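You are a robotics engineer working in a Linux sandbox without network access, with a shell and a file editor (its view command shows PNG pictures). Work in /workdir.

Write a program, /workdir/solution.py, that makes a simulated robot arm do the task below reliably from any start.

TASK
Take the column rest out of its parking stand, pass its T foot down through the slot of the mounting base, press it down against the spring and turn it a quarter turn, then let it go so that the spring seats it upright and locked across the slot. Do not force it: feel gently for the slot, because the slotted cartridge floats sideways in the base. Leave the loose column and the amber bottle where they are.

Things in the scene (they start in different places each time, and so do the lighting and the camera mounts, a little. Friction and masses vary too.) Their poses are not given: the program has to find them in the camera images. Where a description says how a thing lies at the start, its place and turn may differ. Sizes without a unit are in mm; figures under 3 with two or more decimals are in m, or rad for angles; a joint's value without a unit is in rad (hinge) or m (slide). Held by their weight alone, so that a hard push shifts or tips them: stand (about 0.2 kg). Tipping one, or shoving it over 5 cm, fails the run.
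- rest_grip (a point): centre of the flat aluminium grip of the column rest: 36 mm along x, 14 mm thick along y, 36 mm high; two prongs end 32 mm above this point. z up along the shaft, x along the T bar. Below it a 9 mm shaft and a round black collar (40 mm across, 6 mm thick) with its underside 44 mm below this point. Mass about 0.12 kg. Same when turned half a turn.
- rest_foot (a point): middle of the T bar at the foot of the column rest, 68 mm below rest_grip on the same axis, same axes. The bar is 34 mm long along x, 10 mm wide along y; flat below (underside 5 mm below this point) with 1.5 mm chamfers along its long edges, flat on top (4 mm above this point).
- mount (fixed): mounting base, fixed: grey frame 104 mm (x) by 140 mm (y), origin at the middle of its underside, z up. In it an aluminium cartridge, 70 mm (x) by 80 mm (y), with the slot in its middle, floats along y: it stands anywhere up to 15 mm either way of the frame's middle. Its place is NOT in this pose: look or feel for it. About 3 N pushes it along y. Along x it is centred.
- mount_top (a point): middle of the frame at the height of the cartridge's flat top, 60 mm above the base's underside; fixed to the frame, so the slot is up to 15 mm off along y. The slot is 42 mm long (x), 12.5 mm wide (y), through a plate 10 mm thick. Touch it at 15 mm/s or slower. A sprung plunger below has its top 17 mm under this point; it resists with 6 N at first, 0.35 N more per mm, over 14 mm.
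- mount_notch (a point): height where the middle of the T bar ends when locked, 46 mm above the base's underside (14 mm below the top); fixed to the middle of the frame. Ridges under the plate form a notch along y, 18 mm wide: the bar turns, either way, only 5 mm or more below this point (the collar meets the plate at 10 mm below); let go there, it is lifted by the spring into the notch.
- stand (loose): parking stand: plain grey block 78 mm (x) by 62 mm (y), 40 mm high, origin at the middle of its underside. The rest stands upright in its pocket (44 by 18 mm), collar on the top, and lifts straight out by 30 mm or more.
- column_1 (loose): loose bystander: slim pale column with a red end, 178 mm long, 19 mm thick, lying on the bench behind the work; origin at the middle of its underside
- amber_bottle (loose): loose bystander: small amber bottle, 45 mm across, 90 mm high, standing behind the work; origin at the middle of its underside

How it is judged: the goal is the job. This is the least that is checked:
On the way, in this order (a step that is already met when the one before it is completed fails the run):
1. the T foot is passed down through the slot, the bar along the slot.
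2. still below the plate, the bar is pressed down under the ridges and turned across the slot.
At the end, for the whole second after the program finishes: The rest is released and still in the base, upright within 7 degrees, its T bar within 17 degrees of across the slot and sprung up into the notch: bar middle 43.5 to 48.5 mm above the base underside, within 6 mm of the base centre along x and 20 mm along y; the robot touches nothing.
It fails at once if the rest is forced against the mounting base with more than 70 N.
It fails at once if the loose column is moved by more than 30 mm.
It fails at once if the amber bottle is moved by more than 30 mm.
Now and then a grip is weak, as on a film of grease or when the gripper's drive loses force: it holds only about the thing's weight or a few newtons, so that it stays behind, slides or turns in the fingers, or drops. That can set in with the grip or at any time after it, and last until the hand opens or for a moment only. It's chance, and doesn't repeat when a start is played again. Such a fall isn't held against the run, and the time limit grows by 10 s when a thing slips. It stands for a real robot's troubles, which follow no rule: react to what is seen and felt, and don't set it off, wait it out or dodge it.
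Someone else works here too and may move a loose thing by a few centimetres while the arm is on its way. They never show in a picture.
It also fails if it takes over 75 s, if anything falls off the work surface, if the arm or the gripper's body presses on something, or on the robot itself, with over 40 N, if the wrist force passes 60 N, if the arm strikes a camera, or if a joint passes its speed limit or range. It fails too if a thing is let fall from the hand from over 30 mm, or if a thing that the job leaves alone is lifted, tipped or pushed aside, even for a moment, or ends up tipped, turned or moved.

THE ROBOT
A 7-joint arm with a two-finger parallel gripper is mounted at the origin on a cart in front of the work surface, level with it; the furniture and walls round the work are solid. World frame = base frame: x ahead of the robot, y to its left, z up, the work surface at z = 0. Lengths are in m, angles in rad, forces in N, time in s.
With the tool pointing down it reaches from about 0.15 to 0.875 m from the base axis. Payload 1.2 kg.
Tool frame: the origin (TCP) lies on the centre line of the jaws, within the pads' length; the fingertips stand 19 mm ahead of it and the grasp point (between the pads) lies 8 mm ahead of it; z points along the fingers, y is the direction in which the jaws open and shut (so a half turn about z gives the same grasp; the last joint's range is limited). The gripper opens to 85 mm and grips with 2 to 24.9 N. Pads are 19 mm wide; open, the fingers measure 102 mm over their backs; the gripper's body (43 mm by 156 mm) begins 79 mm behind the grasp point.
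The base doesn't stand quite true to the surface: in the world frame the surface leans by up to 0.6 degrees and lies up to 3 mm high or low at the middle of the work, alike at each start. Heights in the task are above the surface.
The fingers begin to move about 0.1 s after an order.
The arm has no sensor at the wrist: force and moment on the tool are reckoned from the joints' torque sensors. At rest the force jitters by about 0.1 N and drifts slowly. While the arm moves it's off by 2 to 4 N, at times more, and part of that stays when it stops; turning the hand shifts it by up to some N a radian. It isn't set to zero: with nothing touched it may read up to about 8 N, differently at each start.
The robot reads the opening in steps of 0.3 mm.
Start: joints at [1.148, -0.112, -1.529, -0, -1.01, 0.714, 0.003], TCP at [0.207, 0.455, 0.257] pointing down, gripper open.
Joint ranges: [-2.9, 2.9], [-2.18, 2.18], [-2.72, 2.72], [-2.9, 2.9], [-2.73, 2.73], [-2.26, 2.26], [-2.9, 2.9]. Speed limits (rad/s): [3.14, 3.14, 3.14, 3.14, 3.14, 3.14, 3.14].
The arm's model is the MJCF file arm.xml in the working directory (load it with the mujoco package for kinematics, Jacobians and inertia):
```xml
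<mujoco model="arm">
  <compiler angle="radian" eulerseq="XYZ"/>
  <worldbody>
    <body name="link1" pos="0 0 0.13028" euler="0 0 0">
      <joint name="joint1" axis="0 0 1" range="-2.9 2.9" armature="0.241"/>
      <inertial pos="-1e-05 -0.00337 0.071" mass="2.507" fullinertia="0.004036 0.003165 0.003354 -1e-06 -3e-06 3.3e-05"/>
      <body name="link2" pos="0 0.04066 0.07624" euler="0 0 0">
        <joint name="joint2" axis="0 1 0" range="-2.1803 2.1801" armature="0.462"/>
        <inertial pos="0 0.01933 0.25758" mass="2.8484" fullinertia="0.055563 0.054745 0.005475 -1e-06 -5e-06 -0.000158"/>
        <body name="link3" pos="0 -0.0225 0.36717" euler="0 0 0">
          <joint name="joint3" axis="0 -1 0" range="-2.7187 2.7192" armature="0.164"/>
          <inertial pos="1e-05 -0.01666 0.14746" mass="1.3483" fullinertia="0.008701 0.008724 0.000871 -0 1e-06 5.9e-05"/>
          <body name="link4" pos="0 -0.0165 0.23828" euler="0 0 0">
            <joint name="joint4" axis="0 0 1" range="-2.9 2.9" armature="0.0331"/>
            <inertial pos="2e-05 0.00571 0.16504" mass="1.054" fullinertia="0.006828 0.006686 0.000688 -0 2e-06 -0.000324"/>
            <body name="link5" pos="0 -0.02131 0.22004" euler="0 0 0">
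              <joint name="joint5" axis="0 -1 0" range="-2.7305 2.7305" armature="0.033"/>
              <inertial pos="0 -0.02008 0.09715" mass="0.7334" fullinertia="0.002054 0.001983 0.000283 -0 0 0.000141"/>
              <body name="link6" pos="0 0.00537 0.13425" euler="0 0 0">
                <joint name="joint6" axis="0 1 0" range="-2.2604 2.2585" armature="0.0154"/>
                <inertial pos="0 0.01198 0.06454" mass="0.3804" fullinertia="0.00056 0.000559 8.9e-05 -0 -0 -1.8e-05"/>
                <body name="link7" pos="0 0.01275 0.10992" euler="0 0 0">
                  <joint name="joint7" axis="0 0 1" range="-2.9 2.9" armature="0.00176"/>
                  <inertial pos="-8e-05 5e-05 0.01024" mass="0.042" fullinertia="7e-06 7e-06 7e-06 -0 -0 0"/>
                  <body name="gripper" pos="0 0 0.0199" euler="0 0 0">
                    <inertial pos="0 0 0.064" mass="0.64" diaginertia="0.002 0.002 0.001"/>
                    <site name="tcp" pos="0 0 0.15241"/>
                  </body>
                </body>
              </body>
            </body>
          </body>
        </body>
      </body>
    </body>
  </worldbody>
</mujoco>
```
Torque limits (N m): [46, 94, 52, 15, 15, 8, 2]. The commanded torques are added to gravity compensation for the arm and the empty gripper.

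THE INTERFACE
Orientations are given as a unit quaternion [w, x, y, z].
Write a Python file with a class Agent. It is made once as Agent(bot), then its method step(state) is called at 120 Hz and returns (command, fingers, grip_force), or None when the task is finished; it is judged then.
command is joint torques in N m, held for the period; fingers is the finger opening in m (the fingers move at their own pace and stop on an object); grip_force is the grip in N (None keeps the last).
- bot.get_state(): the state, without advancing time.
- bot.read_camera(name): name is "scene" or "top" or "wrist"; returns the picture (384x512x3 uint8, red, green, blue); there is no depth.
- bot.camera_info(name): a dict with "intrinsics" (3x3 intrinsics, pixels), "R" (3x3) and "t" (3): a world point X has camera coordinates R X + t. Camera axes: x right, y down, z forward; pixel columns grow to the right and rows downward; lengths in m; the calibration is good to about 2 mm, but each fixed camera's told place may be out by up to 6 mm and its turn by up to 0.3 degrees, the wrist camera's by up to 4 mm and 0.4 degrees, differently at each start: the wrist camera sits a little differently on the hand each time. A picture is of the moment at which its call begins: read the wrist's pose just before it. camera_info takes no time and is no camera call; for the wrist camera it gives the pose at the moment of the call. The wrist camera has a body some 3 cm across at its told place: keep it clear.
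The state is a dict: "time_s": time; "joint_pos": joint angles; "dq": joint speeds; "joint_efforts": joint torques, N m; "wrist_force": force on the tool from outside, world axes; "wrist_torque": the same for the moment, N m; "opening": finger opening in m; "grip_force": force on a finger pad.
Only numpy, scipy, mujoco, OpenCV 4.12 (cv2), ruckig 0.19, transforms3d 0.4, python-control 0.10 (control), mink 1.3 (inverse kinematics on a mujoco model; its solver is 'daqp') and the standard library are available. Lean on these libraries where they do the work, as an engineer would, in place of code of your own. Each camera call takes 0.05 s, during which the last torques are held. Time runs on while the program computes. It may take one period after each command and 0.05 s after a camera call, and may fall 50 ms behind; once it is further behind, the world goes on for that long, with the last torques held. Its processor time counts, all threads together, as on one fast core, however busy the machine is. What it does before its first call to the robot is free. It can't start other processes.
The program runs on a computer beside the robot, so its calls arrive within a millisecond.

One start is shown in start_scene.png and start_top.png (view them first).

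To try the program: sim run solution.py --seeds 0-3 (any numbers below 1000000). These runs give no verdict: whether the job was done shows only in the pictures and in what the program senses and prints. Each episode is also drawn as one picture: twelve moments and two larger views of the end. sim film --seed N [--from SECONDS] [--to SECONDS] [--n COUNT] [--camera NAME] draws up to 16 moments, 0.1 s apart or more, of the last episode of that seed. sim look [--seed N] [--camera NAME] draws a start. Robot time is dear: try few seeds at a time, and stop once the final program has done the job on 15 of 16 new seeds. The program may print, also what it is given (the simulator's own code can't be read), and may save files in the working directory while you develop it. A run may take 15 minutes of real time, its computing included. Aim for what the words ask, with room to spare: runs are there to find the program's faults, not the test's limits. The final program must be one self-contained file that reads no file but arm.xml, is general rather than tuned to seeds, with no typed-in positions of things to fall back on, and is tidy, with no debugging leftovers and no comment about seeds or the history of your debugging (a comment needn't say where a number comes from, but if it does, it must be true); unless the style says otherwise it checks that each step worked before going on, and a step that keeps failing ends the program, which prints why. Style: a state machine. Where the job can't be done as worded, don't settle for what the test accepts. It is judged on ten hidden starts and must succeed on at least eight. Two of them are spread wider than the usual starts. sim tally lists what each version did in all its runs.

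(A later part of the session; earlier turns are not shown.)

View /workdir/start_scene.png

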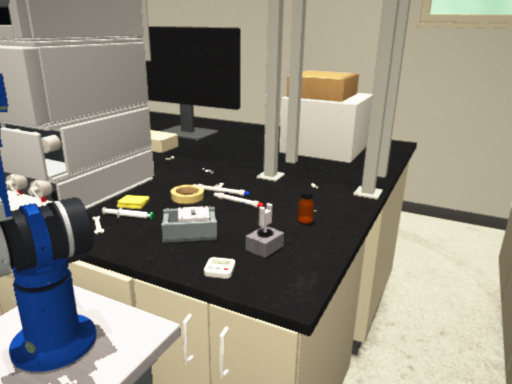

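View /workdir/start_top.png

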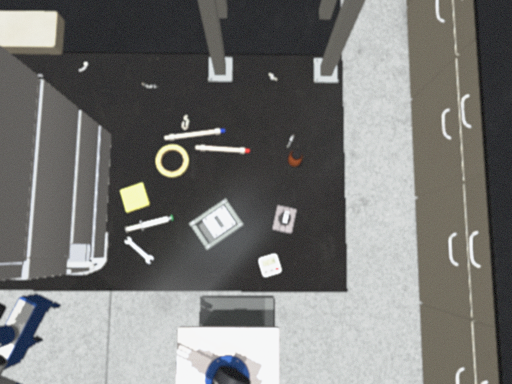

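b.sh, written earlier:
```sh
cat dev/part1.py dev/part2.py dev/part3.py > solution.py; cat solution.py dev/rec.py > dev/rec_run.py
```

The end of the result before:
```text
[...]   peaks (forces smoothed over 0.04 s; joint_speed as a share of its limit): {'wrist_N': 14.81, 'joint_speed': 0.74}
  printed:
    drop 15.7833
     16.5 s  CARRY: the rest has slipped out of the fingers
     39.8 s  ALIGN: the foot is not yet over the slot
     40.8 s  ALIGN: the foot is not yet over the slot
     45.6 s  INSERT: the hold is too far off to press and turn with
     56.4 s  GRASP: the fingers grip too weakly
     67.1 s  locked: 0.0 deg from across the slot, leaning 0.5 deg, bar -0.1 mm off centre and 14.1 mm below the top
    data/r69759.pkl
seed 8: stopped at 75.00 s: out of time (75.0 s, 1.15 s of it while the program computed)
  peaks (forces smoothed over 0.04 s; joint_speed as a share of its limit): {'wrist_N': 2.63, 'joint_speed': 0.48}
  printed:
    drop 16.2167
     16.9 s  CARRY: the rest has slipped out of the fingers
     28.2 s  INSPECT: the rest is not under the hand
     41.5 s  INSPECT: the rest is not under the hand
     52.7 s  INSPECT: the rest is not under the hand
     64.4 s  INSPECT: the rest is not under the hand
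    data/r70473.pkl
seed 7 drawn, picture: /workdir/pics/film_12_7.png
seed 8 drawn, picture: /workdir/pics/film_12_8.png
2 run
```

```bash
cd /workdir; cp data/r7352.pkl data/drop5.pkl; cp data/r69759.pkl data/drop7.pkl;cp data/r70473.pkl data/drop8.pkl; python dev/show.py data/drop7.pkl 27 56; cp m.png m3.png; echo; python dev/show.py data/drop5.pkl 27 60
```

View /workdir/m.png

View /workdir/m2.png

View /workdir/pics/film_12_8.png

View /workdir/pics/film_12_7.png

```text
27.1 FALLEN_REST 0.80 w[512.7, -33.1, 14.1, -179.5, -0.9, 102.6] hand[0.5, 0.0, -116.2, 178.6, -0.9, 102.5] slot[4.9, -97.5, -45.1, -175.4, -0.9, 102.6]
37.9 FALLEN_REST 0.53 w[515.7, 63.3, 175.1, 175.8, 0.0, 1.0] hand[0.1, -0.4, -11.4, 90.1, 0.0, 83.4] slot[-1.0, 1.1, 115.9, -0.1, 0.0, 1.0]
38.3 FALLEN_REST 0.50 w[515.4, 67.2, 174.2, 175.8, -0.2, 4.1] hand[-0.2, 0.2, -15.4, 89.9, 0.0, 86.5] slot[-0.4, -2.8, 115.0, -0.1, -0.2, 4.1]
39.4 FALLEN_REST 0.52 w[514.0, 64.9, 141.0, 176.0, -0.0, -0.4] hand[0.2, -0.5, -11.4, 90.2, 0.0, 83.4] slot[0.8, -0.4, 81.8, 0.1, -0.0, -0.4]
39.8 FALLEN_REST 0.55 w[513.6, 69.1, 140.6, 175.9, -0.3, -1.4] hand[0.2, 0.2, -15.5, 89.9, 0.1, 82.4] slot[1.5, -4.5, 81.4, 0.1, -0.3, -1.4]
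39.8 CARTRIDGE 0.23 w[514.9, 66.2, 59.2, 175.9, -0.0, -0.0] hand[-81.0, -1.5, -21.5, 90.2, 0.1, 83.8] slot[0.0, -1.7, 0.0, -0.0, -0.0, -0.0]
40.4 FALLEN_REST 0.53 w[514.5, 65.0, 138.4, 176.1, -0.1, -2.5] hand[0.4, 0.0, -15.0, 89.8, 0.0, 79.9] slot[0.3, -0.5, 79.3, 0.2, -0.1, -2.5]
40.8 FALLEN_REST 0.60 w[514.8, 63.0, 139.7, 176.1, -0.2, -4.4] hand[1.4, -0.5, -12.9, 89.7, 0.0, 78.0] slot[-0.2, 1.4, 80.5, 0.2, -0.2, -4.4]
40.8 CARTRIDGE 0.39 w[514.6, 62.0, 59.2, 175.9, 0.0, 0.0] hand[-78.6, -0.2, -22.5, 89.9, 0.2, 82.4] slot[-0.0, 2.5, -0.0, 0.0, 0.0, 0.0]
42.3 FALLEN_REST 0.54 w[515.1, 62.6, 139.9, 175.8, -0.2, 0.1] hand[1.8, -0.6, -12.0, 89.5, -0.0, 78.1] slot[-0.5, 1.8, 80.8, -0.1, -0.2, 0.1]
42.7 FALLEN_REST 0.47 w[514.8, 63.8, 139.1, 175.7, -0.1, 0.6] hand[1.1, -0.2, -13.3, 89.6, 0.0, 78.6] slot[-0.1, 0.7, 79.9, -0.1, -0.1, 0.6]
42.7 CARTRIDGE 0.24 w[514.9, 66.7, 59.2, 175.9, 0.0, 0.0] hand[-76.4, 0.3, -32.8, 89.7, -0.1, 78.0] slot[-0.0, -2.3, -0.0, -0.0, 0.0, 0.0]
45.2 FALLEN_REST 0.55 w[514.9, 64.1, 115.3, 175.9, -0.1, -0.0] hand[1.7, -0.7, -11.9, 89.4, -0.0, 78.1] slot[-0.1, 0.3, 56.2, -0.0, -0.1, -0.0]
45.6 FALLEN_REST 0.59 w[514.7, 64.6, 115.0, 175.9, -0.1, 0.2] hand[1.5, -0.5, -12.4, 89.4, -0.0, 78.3] slot[0.0, -0.2, 55.8, -0.0, -0.1, 0.2]
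52.0 REST 0.69 w[512.9, 64.9, 113.9, 175.0, 0.4, 0.4] hand[-0.5, 1.8, -71.2, 109.5, 0.4, 0.4] slot[1.9, -0.4, 54.7, -0.9, 0.4, 0.4]
52.1 REST 0.69 w[512.9, 65.0, 113.8, 175.0, 0.4, 0.4] hand[-0.5, 1.8, -71.2, 109.5, 0.4, 0.4] slot[1.9, -0.4, 54.7, -0.9, 0.4, 0.4]
52.2 REST 0.69 w[512.9, 65.0, 113.8, 175.0, 0.4, 0.4] hand[-1.8, -0.3, -71.2, 178.7, 0.4, 0.3] slot[1.9, -0.4, 54.7, -0.9, 0.4, 0.4]
55.5 REST 0.77 w[512.8, 65.4, 114.2, 175.0, -0.0, 0.2] hand[-0.2, 0.4, 0.0, 180.0, -0.0, 0.2] slot[2.0, -0.8, 55.0, -0.9, -0.0, 0.2]

27.1 FALLEN_REST 0.77 w[510.9, -93.3, 14.5, -177.1, -0.8, 103.4] hand[1.0, -1.3, -115.4, 176.2, -0.8, 103.5] slot[53.8, -101.4, -43.5, -176.1, -0.8, 103.4]
37.8 FALLEN_REST 0.49 w[459.3, 9.5, 174.9, 178.9, -0.1, 0.1] hand[0.7, -0.5, -12.5, 90.0, -0.0, 73.1] slot[-0.5, -0.5, 116.9, -0.1, -0.1, 0.1]
38.1 FALLEN_REST 0.56 w[459.1, 11.3, 175.6, 178.9, -0.4, -5.4] hand[1.9, -0.2, -14.0, 89.8, -0.1, 67.7] slot[-0.3, -2.3, 117.7, -0.1, -0.4, -5.4]
39.2 FALLEN_REST 0.67 w[459.2, 9.6, 138.8, 179.1, -0.1, -0.2] hand[2.3, -0.5, -13.5, 89.7, -0.1, 67.6] slot[-0.3, -0.6, 80.8, 0.1, -0.1, -0.2]
39.2 CARTRIDGE 0.61 w[458.8, 6.9, 57.9, 179.0, 0.0, 0.0] hand[-73.6, 0.1, -41.5, 89.8, 0.1, 67.8] slot[-0.0, 2.1, -0.0, -0.0, 0.0, 0.0]
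41.3 FALLEN_REST 0.71 w[458.8, 6.8, 130.8, 179.2, 0.2, -0.1] hand[2.3, -0.4, -13.6, 89.6, -0.1, 67.7] slot[0.1, 0.1, 72.9, 0.2, 0.2, -0.1]
42.6 FALLEN_REST 0.68 w[458.5, 5.8, 136.1, 179.1, -0.2, 0.2] hand[2.2, -0.3, -13.8, 89.5, -0.2, 67.8] slot[0.3, 1.1, 78.1, 0.1, -0.2, 0.2]
42.6 CARTRIDGE 0.48 w[458.8, 6.5, 57.9, 179.0, -0.0, 0.0] hand[-69.8, -0.2, -44.3, 89.7, -0.0, 67.5] slot[0.0, 0.4, 0.0, -0.0, -0.0, 0.0]
45.0 FALLEN_REST 0.69 w[458.6, 6.2, 130.7, 179.2, 0.1, -0.3] hand[2.2, -0.3, -13.7, 89.5, -0.2, 68.2] slot[0.2, 0.7, 72.8, 0.2, 0.1, -0.3]
46.5 FALLEN_REST 0.67 w[457.8, 9.0, 135.3, 179.1, -0.3, -0.2] hand[2.2, -0.3, -13.9, 89.4, -0.2, 67.8] slot[1.1, -2.1, 77.3, 0.1, -0.3, -0.2]
46.5 CARTRIDGE 0.58 w[458.8, 6.8, 57.9, 179.0, 0.0, 0.0] hand[-70.3, -0.9, -40.9, 89.6, -0.1, 67.9] slot[-0.0, 0.1, 0.0, -0.0, 0.0, 0.0]
49.2 FALLEN_REST 0.70 w[458.7, 9.4, 114.9, 179.1, 0.1, 0.5] hand[2.1, -0.3, -13.5, 89.4, -0.2, 68.4] slot[0.2, -2.6, 57.0, 0.0, 0.1, 0.5]
55.5 REST 0.64 w[457.8, 8.0, 114.0, 178.3, -0.3, 0.4] hand[-1.2, 0.5, -70.8, 109.7, -0.3, 0.4] slot[1.1, -1.2, 56.0, -0.7, -0.3, 0.4]
55.6 REST 0.64 w[457.8, 8.0, 114.0, 178.3, -0.3, 0.4] hand[-1.2, 0.5, -70.8, 109.7, -0.3, 0.4] slot[1.1, -1.2, 56.0, -0.7, -0.3, 0.4]
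55.8 REST 0.64 w[457.8, 8.0, 114.0, 178.3, -0.3, 0.4] hand[-1.1, -1.5, -71.0, 179.1, -0.3, 0.4] slot[1.1, -1.2, 56.0, -0.7, -0.3, 0.4]
58.9 REST 0.75 w[457.4, 8.4, 113.3, 178.4, -0.4, 0.0] hand[-0.4, 0.4, -1.0, -179.9, -0.4, 0.0] slot[1.4, -1.6, 55.4, -0.6, -0.4, 0.0]
60.0 REST 0.81 w[457.2, 8.2, 112.7, 178.3, -0.3, -0.1] hand[-0.6, 0.3, -1.6, 180.0, -0.3, -0.1] slot[1.7, -1.4, 54.8, -0.7, -0.3, -0.1]
```

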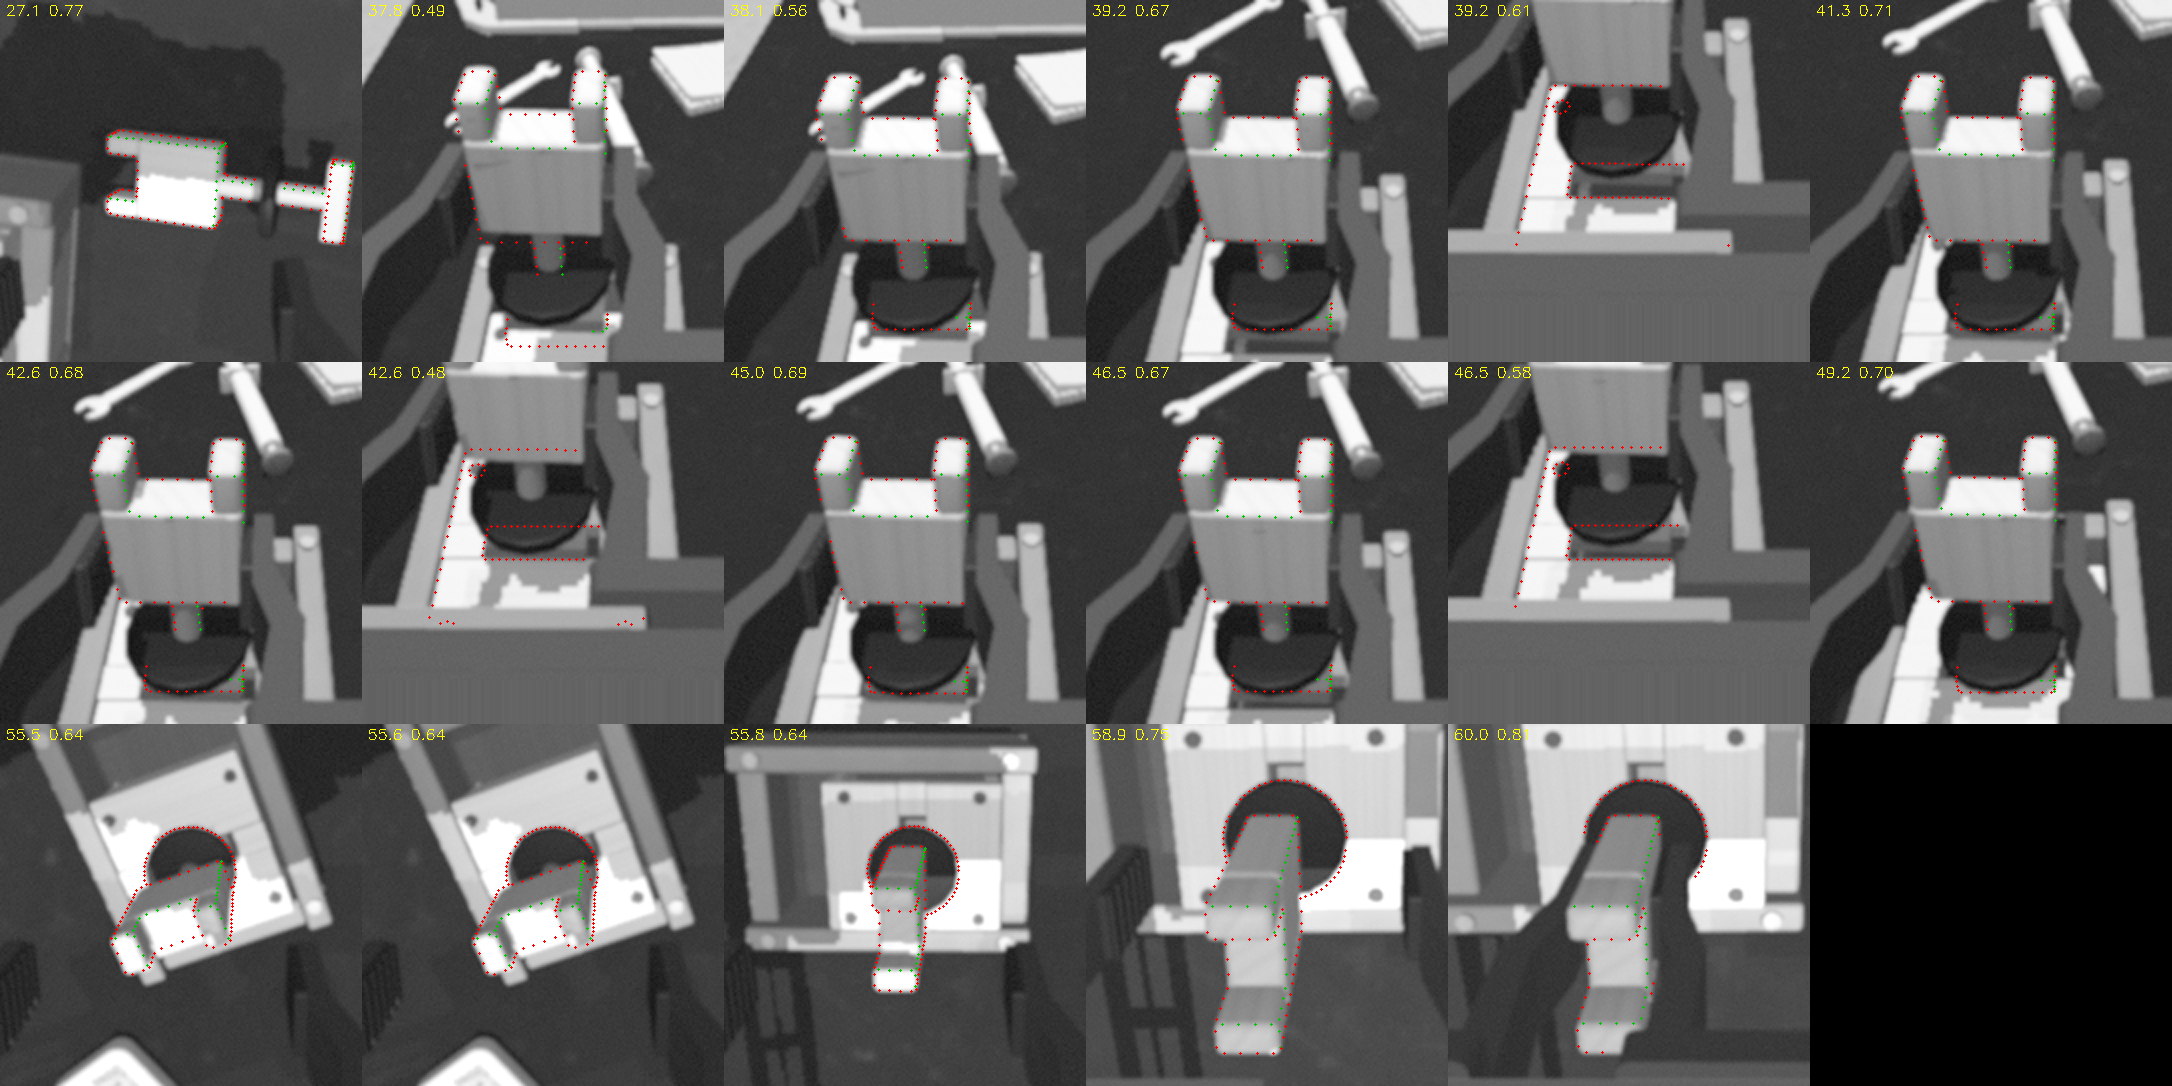

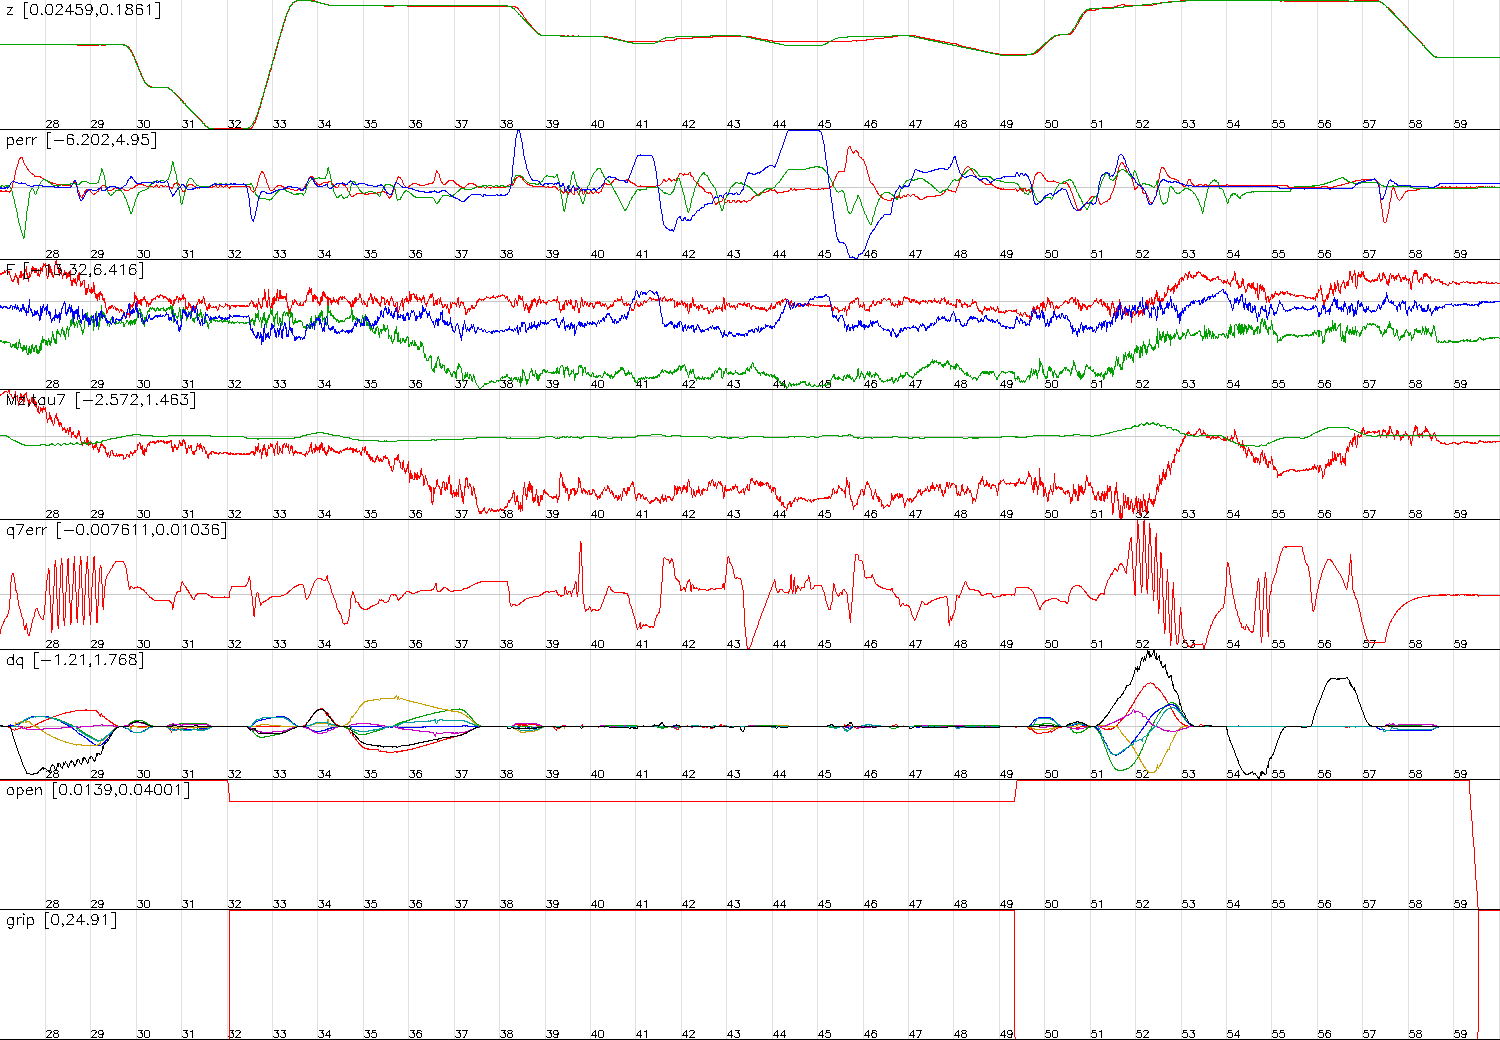

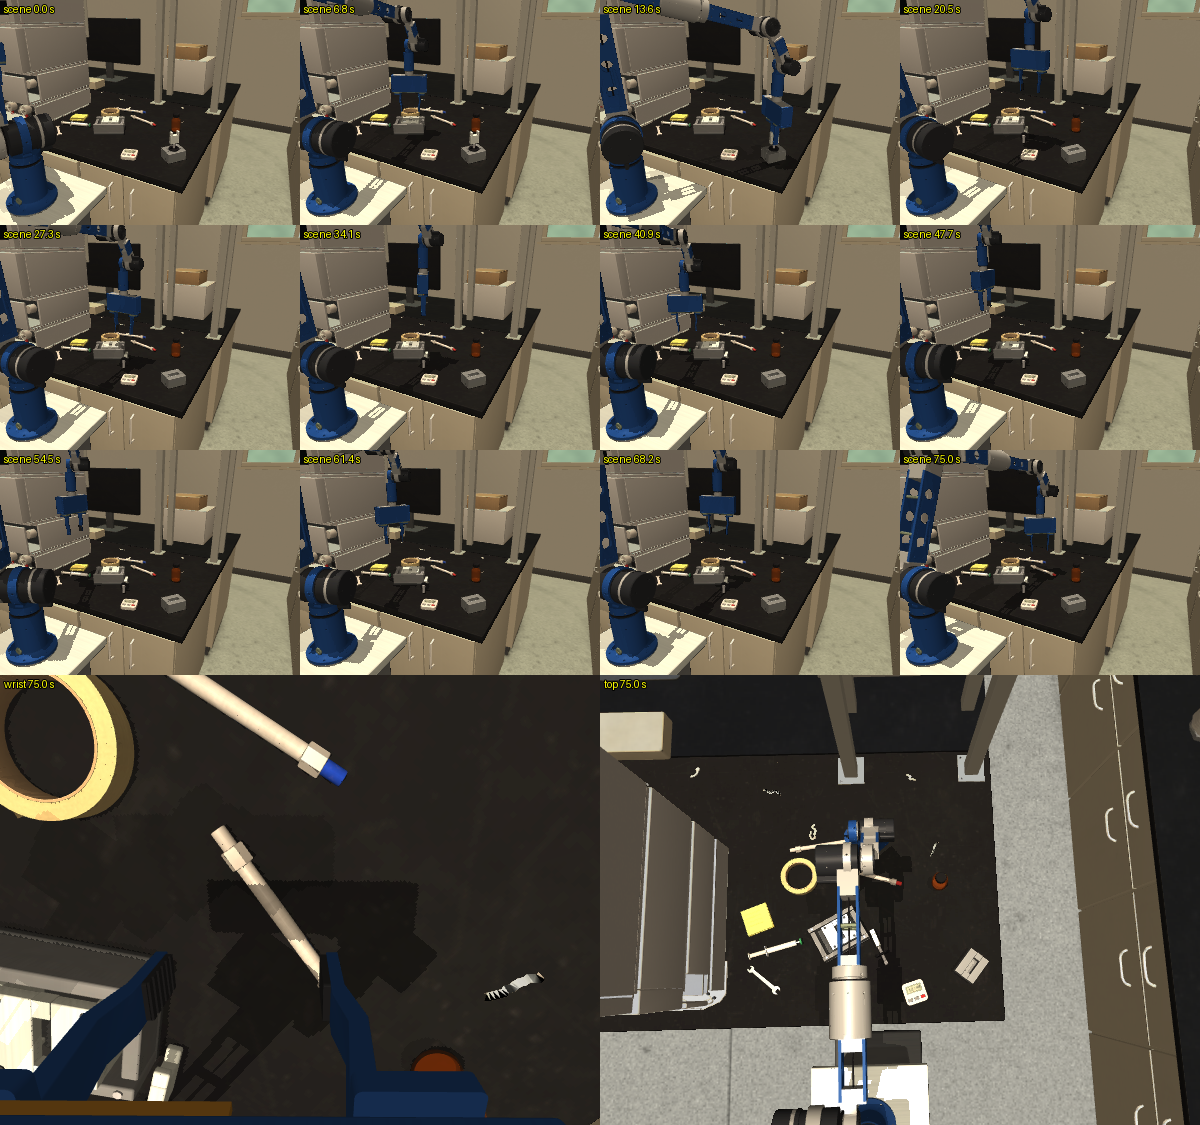

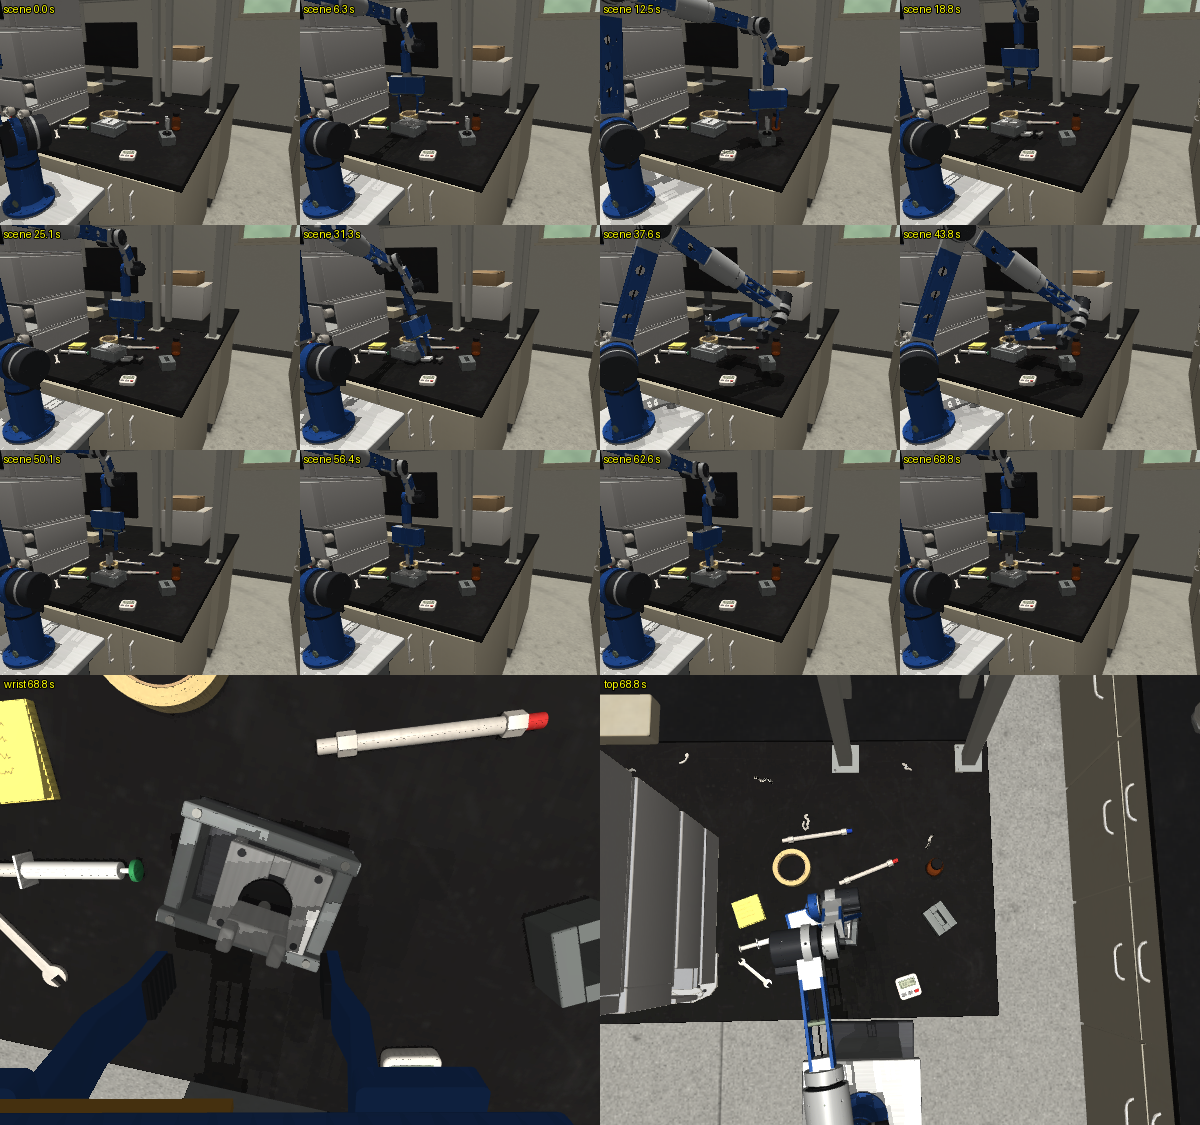

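```bash
cd /workdir; python dev/show.py data/drop8.pkl 17 29 | cut -c1-80; cat > dev/ed.py <<'E'
def rep(s,a,b):
    assert a in s,a
    return s.replace(a,b)
def between(s,a,b,new):
    i=s.index(a);j=s.index(b,i);return s[:i]+new+s[j:]
E
PYTHONPATH=dev python - <<'E'
from ed import *
s=open('dev/part2.py').read()
s=rep(s,'35, 6])','35, 5])');s=rep(s,'0.8, 0.04])','0.8, 0.09])')
open('dev/part2.py','w').write(s)
s=open('dev/part3.py').read()
s=rep(s,'''        model = model_for(DOWN @ self.held)
        match = yield from fit([view], model,''','''        match = yield from fit([view], REST,''')
s=rep(s,'locate([view], model, guesses, 25','locate([view], REST, guesses, 25')
s=rep(s,'''        if cartridge.score > RECOGNISED:''','''        if cartridge.score > RECOGNISED and lean(self.arm.tool @ DOWN) < 15 * DEG:  # else the rest hides it''')
s=between(s,'    def search(self):','    # ------------------------------------------------------------ where','''    def search(self):
        """Look down from two sides for a rest that has left the hand, from other sides at each try."""
        yield from self.open_hand()
        yield from self.rise_to(0.17)
        self.searches += 1
        place, views = pose((*self.rest[:2, 3], 0), (0, 0, bearing(self.rest))), []
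        for angle in ((0, -90), (-45, 45), (90, 0))[(self.searches - 1) % 3]:
            yield from self.go(place @ spin(angle * DEG) @ shift(-30 * MM, 0, 0.19) @ DOWN)
            views.append((yield from self.look()))
        match = best_of([])
        for posture, view in product(postures(), views):
            model = model_for(posture)
            for rough in (yield from spot(view, model, turns(place @ posture, np.pi, 10 * DEG), 0.16))[:2]:
                match = best_of([match, (yield from fit(views, model, rough.pose, LOOSE))])
            if match.score > 0.7:
                break
        if match.score < RECOGNISED:
            raise Setback("the rest is nowhere to be seen")
        self.rest = match.pose
        return State.REACH if lies(self.rest) else State.INSPECT

''')
s=rep(s,'''            self.false_rests.append(self.rest)
            raise Setback("the rest is not''','''            raise Setback("the rest is not''')
s=rep(s,'''        self.false_rests.append(self.rest)
''','')
s=rep(s,'self.false_stands, self.false_rests = [], []','self.false_stands = []')
s=rep(s,'''        self.slot_misses = 0
        self.machine''','''        self.slot_misses = 0
        self.visits = Counter()
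        self.machine''')
s=rep(s,'''        self.searches += 1
''','');s=rep(s,'((0, -90), (-45, 45), (90, 0))[(self.searches - 1) % 3]','((90, 0), (0, -90), (-45, 45))[self.visits[State.SEARCH] % 3]')
s=between(s,'        state, visits, trouble','            try:','''        state, trouble = State.SURVEY, None
        while state is not State.DONE:
            if self.visits[state] >= MAX_VISITS.get(state, 8):
                self.report(f"giving up at {state.name} after {self.visits[state]} tries; last trouble: {trouble}")
                return
            self.visits[state] += 1
''')
s=rep(s,'MAX_VISITS = 8\n','')
s=rep(s,'''SEARCH DONE")
''','''SEARCH DONE")
MAX_VISITS = dict.fromkeys(State, 8) | {State.SURVEY: 4, State.SEARCH: 3, State.ALIGN: 12}
''').replace('MAX_VISITS.get(state, 8)','MAX_VISITS[state]')
open('dev/part3.py','w').write(s)
E
sh b.sh; sim run dev/rec_run.py --seeds 10-17
```

View /workdir/m.png

```text
19.4 FALLEN_REST 0.48 w[512.6, 31.0, 13.0, -64.0, 9.9, 100.5] hand[41.0, 86.5, -
19.4 FALLEN_REST 0.49 w[548.0, 49.6, 13.1, 119.0, -9.8, 95.8] hand[77.3, 103.2, 
19.8 FALLEN_REST 0.55 w[450.9, 92.0, 18.4, -96.7, 85.3, 144.2] hand[-17.5, 150.5
19.9 FALLEN_REST 0.71 w[476.8, 43.8, 17.1, 139.8, 83.9, -156.5] hand[5.9, 101.0,
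20.3 REST 0.56 w[308.7, -118.1, 85.1, 93.2, 1.2, -7.1] hand[-170.3, -52.2, -154.
20.3 REST 0.00 w[662.5, -78.3, 83.9, -175.0, -0.1, -0.1] hand[185.1, -30.4, -155
20.8 REST 0.06 w[652.8, -75.7, 116.3, -175.0, 1.0, 0.7] hand[175.4, -27.3, -123.
20.8 REST 0.36 w[415.3, -109.2, 115.5, -71.2, 2.1, -0.5] hand[-63.4, -48.8, -124
21.2 REST 0.07 w[648.1, -76.2, 133.4, -175.0, 1.2, 0.9] hand[170.8, -27.6, -106.
21.3 REST 0.36 w[427.0, -109.6, 137.9, -75.0, 1.6, -1.4] hand[-51.7, -49.7, -102
21.7 FALLEN_REST 0.30 w[227.9, 39.5, 74.5, -12.6, -2.0, 99.6] hand[-243.0, 109.3
21.7 FALLEN_REST 0.49 w[486.8, 56.7, 73.6, -152.9, -0.9, 99.9] hand[16.5, 113.4,
22.2 FALLEN_REST 0.72 w[508.7, -6.5, 78.8, 128.4, 80.2, -171.1] hand[35.1, 49.1,
22.2 FALLEN_REST 0.00 w[670.5, -67.6, 79.0, 5.0, 88.0, 180.0] hand[193.6, -20.1,
22.6 FALLEN_REST 0.38 w[505.5, 27.7, 53.1, -63.0, 7.9, 101.2] hand[33.6, 83.5, -
22.6 FALLEN_REST 0.36 w[549.7, 51.7, 52.2, 118.5, -8.4, 99.1] hand[79.0, 105.2, 
23.1 FALLEN_REST 0.69 w[506.8, -3.7, 61.0, 120.5, 80.3, -178.8] hand[33.4, 52.1,
23.1 FALLEN_REST 0.59 w[488.2, 23.3, 60.3, 138.1, 84.6, -157.8] hand[16.2, 79.9,
23.5 FALLEN_REST 0.52 w[247.1, -127.6, 54.2, 104.7, 2.5, 45.5] hand[-232.3, -58.
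23.5 FALLEN_REST 0.38 w[498.1, -18.3, 55.8, 97.3, 2.0, 45.1] hand[23.9, 37.9, -1
23.9 FALLEN_REST 0.46 w[238.3, -124.9, 40.6, 95.3, 4.8, 68.2] hand[-241.0, -55.3
24.0 FALLEN_REST 0.43 w[472.5, 28.8, 39.9, -150.6, -0.5, 64.1] hand[0.8, 86.3, -
24.4 FALLEN_REST 0.50 w[524.1, 68.2, 22.5, 120.4, -17.1, 130.1] hand[54.3, 123.0
24.4 FALLEN_REST 0.29 w[535.5, 49.7, 22.6, 119.9, 1.2, 129.1] hand[64.8, 104.0, 
27.9 FALLEN_REST 0.32 w[507.6, -7.2, 77.0, 136.4, 85.0, -164.9] hand[-0.9, -0.7,
28.1 FALLEN_REST 0.29 w[557.9, 52.1, 79.7, 130.8, 76.9, -166.6] hand[58.2, 49.7,
28.2 FALLEN_REST 0.44 w[491.0, 18.8, 74.9, 104.0, 76.0, 164.2] hand[-30.0, -3.0,
seed 10: ran (31.26 s, 0.15 s of it while the program computed)
  peaks (forces smoothed over 0.04 s; joint_speed as a share of its limit): {'wrist_N': 13.99, 'joint_speed': 0.49}
  printed:
     29.8 s  locked: -0.3 deg from across the slot, leaning 0.7 deg, bar -1.1 mm off centre and 14.0 mm below the top
    data/r41661.pkl
seed 11: ran (31.73 s, 0.17 s of it while the program computed)
  peaks (forces smoothed over 0.04 s; joint_speed as a share of its limit): {'wrist_N': 14.02, 'joint_speed': 0.5}
  printed:
     30.3 s  locked: -1.8 deg from across the slot, leaning 1.1 deg, bar -0.9 mm off centre and 13.8 mm below the top
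    data/r31772.pkl
seed 12: ran (32.01 s, 0.09 s of it while the program computed)
  peaks (forces smoothed over 0.04 s; joint_speed as a share of its limit): {'wrist_N': 15.39, 'joint_speed': 0.61}
  printed:
     30.6 s  locked: 0.6 deg from across the slot, leaning 0.8 deg, bar -2.1 mm off centre and 13.9 mm below the top
    data/r90331.pkl
seed 13: ran (32.15 s, 0.11 s of it while the program computed)
  peaks (forces smoothed over 0.04 s; joint_speed as a share of its limit): {'wrist_N': 13.48, 'joint_speed': 0.5}
  printed:
     30.7 s  locked: -0.7 deg from across the slot, leaning 0.3 deg, bar -0.5 mm off centre and 14.3 mm below the top
    data/r16915.pkl
seed 14: ran (32.05 s, 0.17 s of it while the program computed)
  peaks (forces smoothed over 0.04 s; joint_speed as a share of its limit): {'wrist_N': 13.09, 'joint_speed': 0.46}
  printed:
     30.6 s  locked: -0.3 deg from across the slot, leaning 0.4 deg, bar -0.4 mm off centre and 13.9 mm below the top
    data/r51008.pkl
seed 15: ran (30.94 s, 0.17 s of it while the program computed)
  peaks (forces smoothed over 0.04 s; joint_speed as a share of its limit): {'wrist_N': 15.05, 'joint_speed': 0.5}
  printed:
     29.5 s  locked: -1.6 deg from across the slot, leaning 0.6 deg, bar -1.3 mm off centre and 13.9 mm below the top
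    data/r81683.pkl
seed 16: ran (31.01 s, 0.12 s of it while the program computed)
  peaks (forces smoothed over 0.04 s; joint_speed as a share of its limit): {'wrist_N': 14.32, 'joint_speed': 0.45}
  printed:
     29.6 s  locked: 0.0 deg from across the slot, leaning 0.4 deg, bar -0.9 mm off centre and 13.5 mm below the top
    data/r23493.pkl
seed 17: ran (31.72 s, 0.12 s of it while the program computed)
  peaks (forces smoothed over 0.04 s; joint_speed as a share of its limit): {'wrist_N': 14.26, 'joint_speed': 0.51}
  printed:
     30.3 s  locked: -0.8 deg from across the slot, leaning 0.8 deg, bar -0.6 mm off centre and 14.0 mm below the top
    data/r71551.pkl
seed 10 drawn, picture: /workdir/pics/film_20_10.png
seed 11 drawn, picture: /workdir/pics/film_20_11.png
seed 12 drawn, picture: /workdir/pics/film_20_12.png
seed 13 drawn, picture: /workdir/pics/film_20_13.png
seed 14 drawn, picture: /workdir/pics/film_20_14.png
seed 15 drawn, picture: /workdir/pics/film_20_15.png
seed 16 drawn, picture: /workdir/pics/film_20_16.png
seed 17 drawn, picture: /workdir/pics/film_20_17.png
8 run
```

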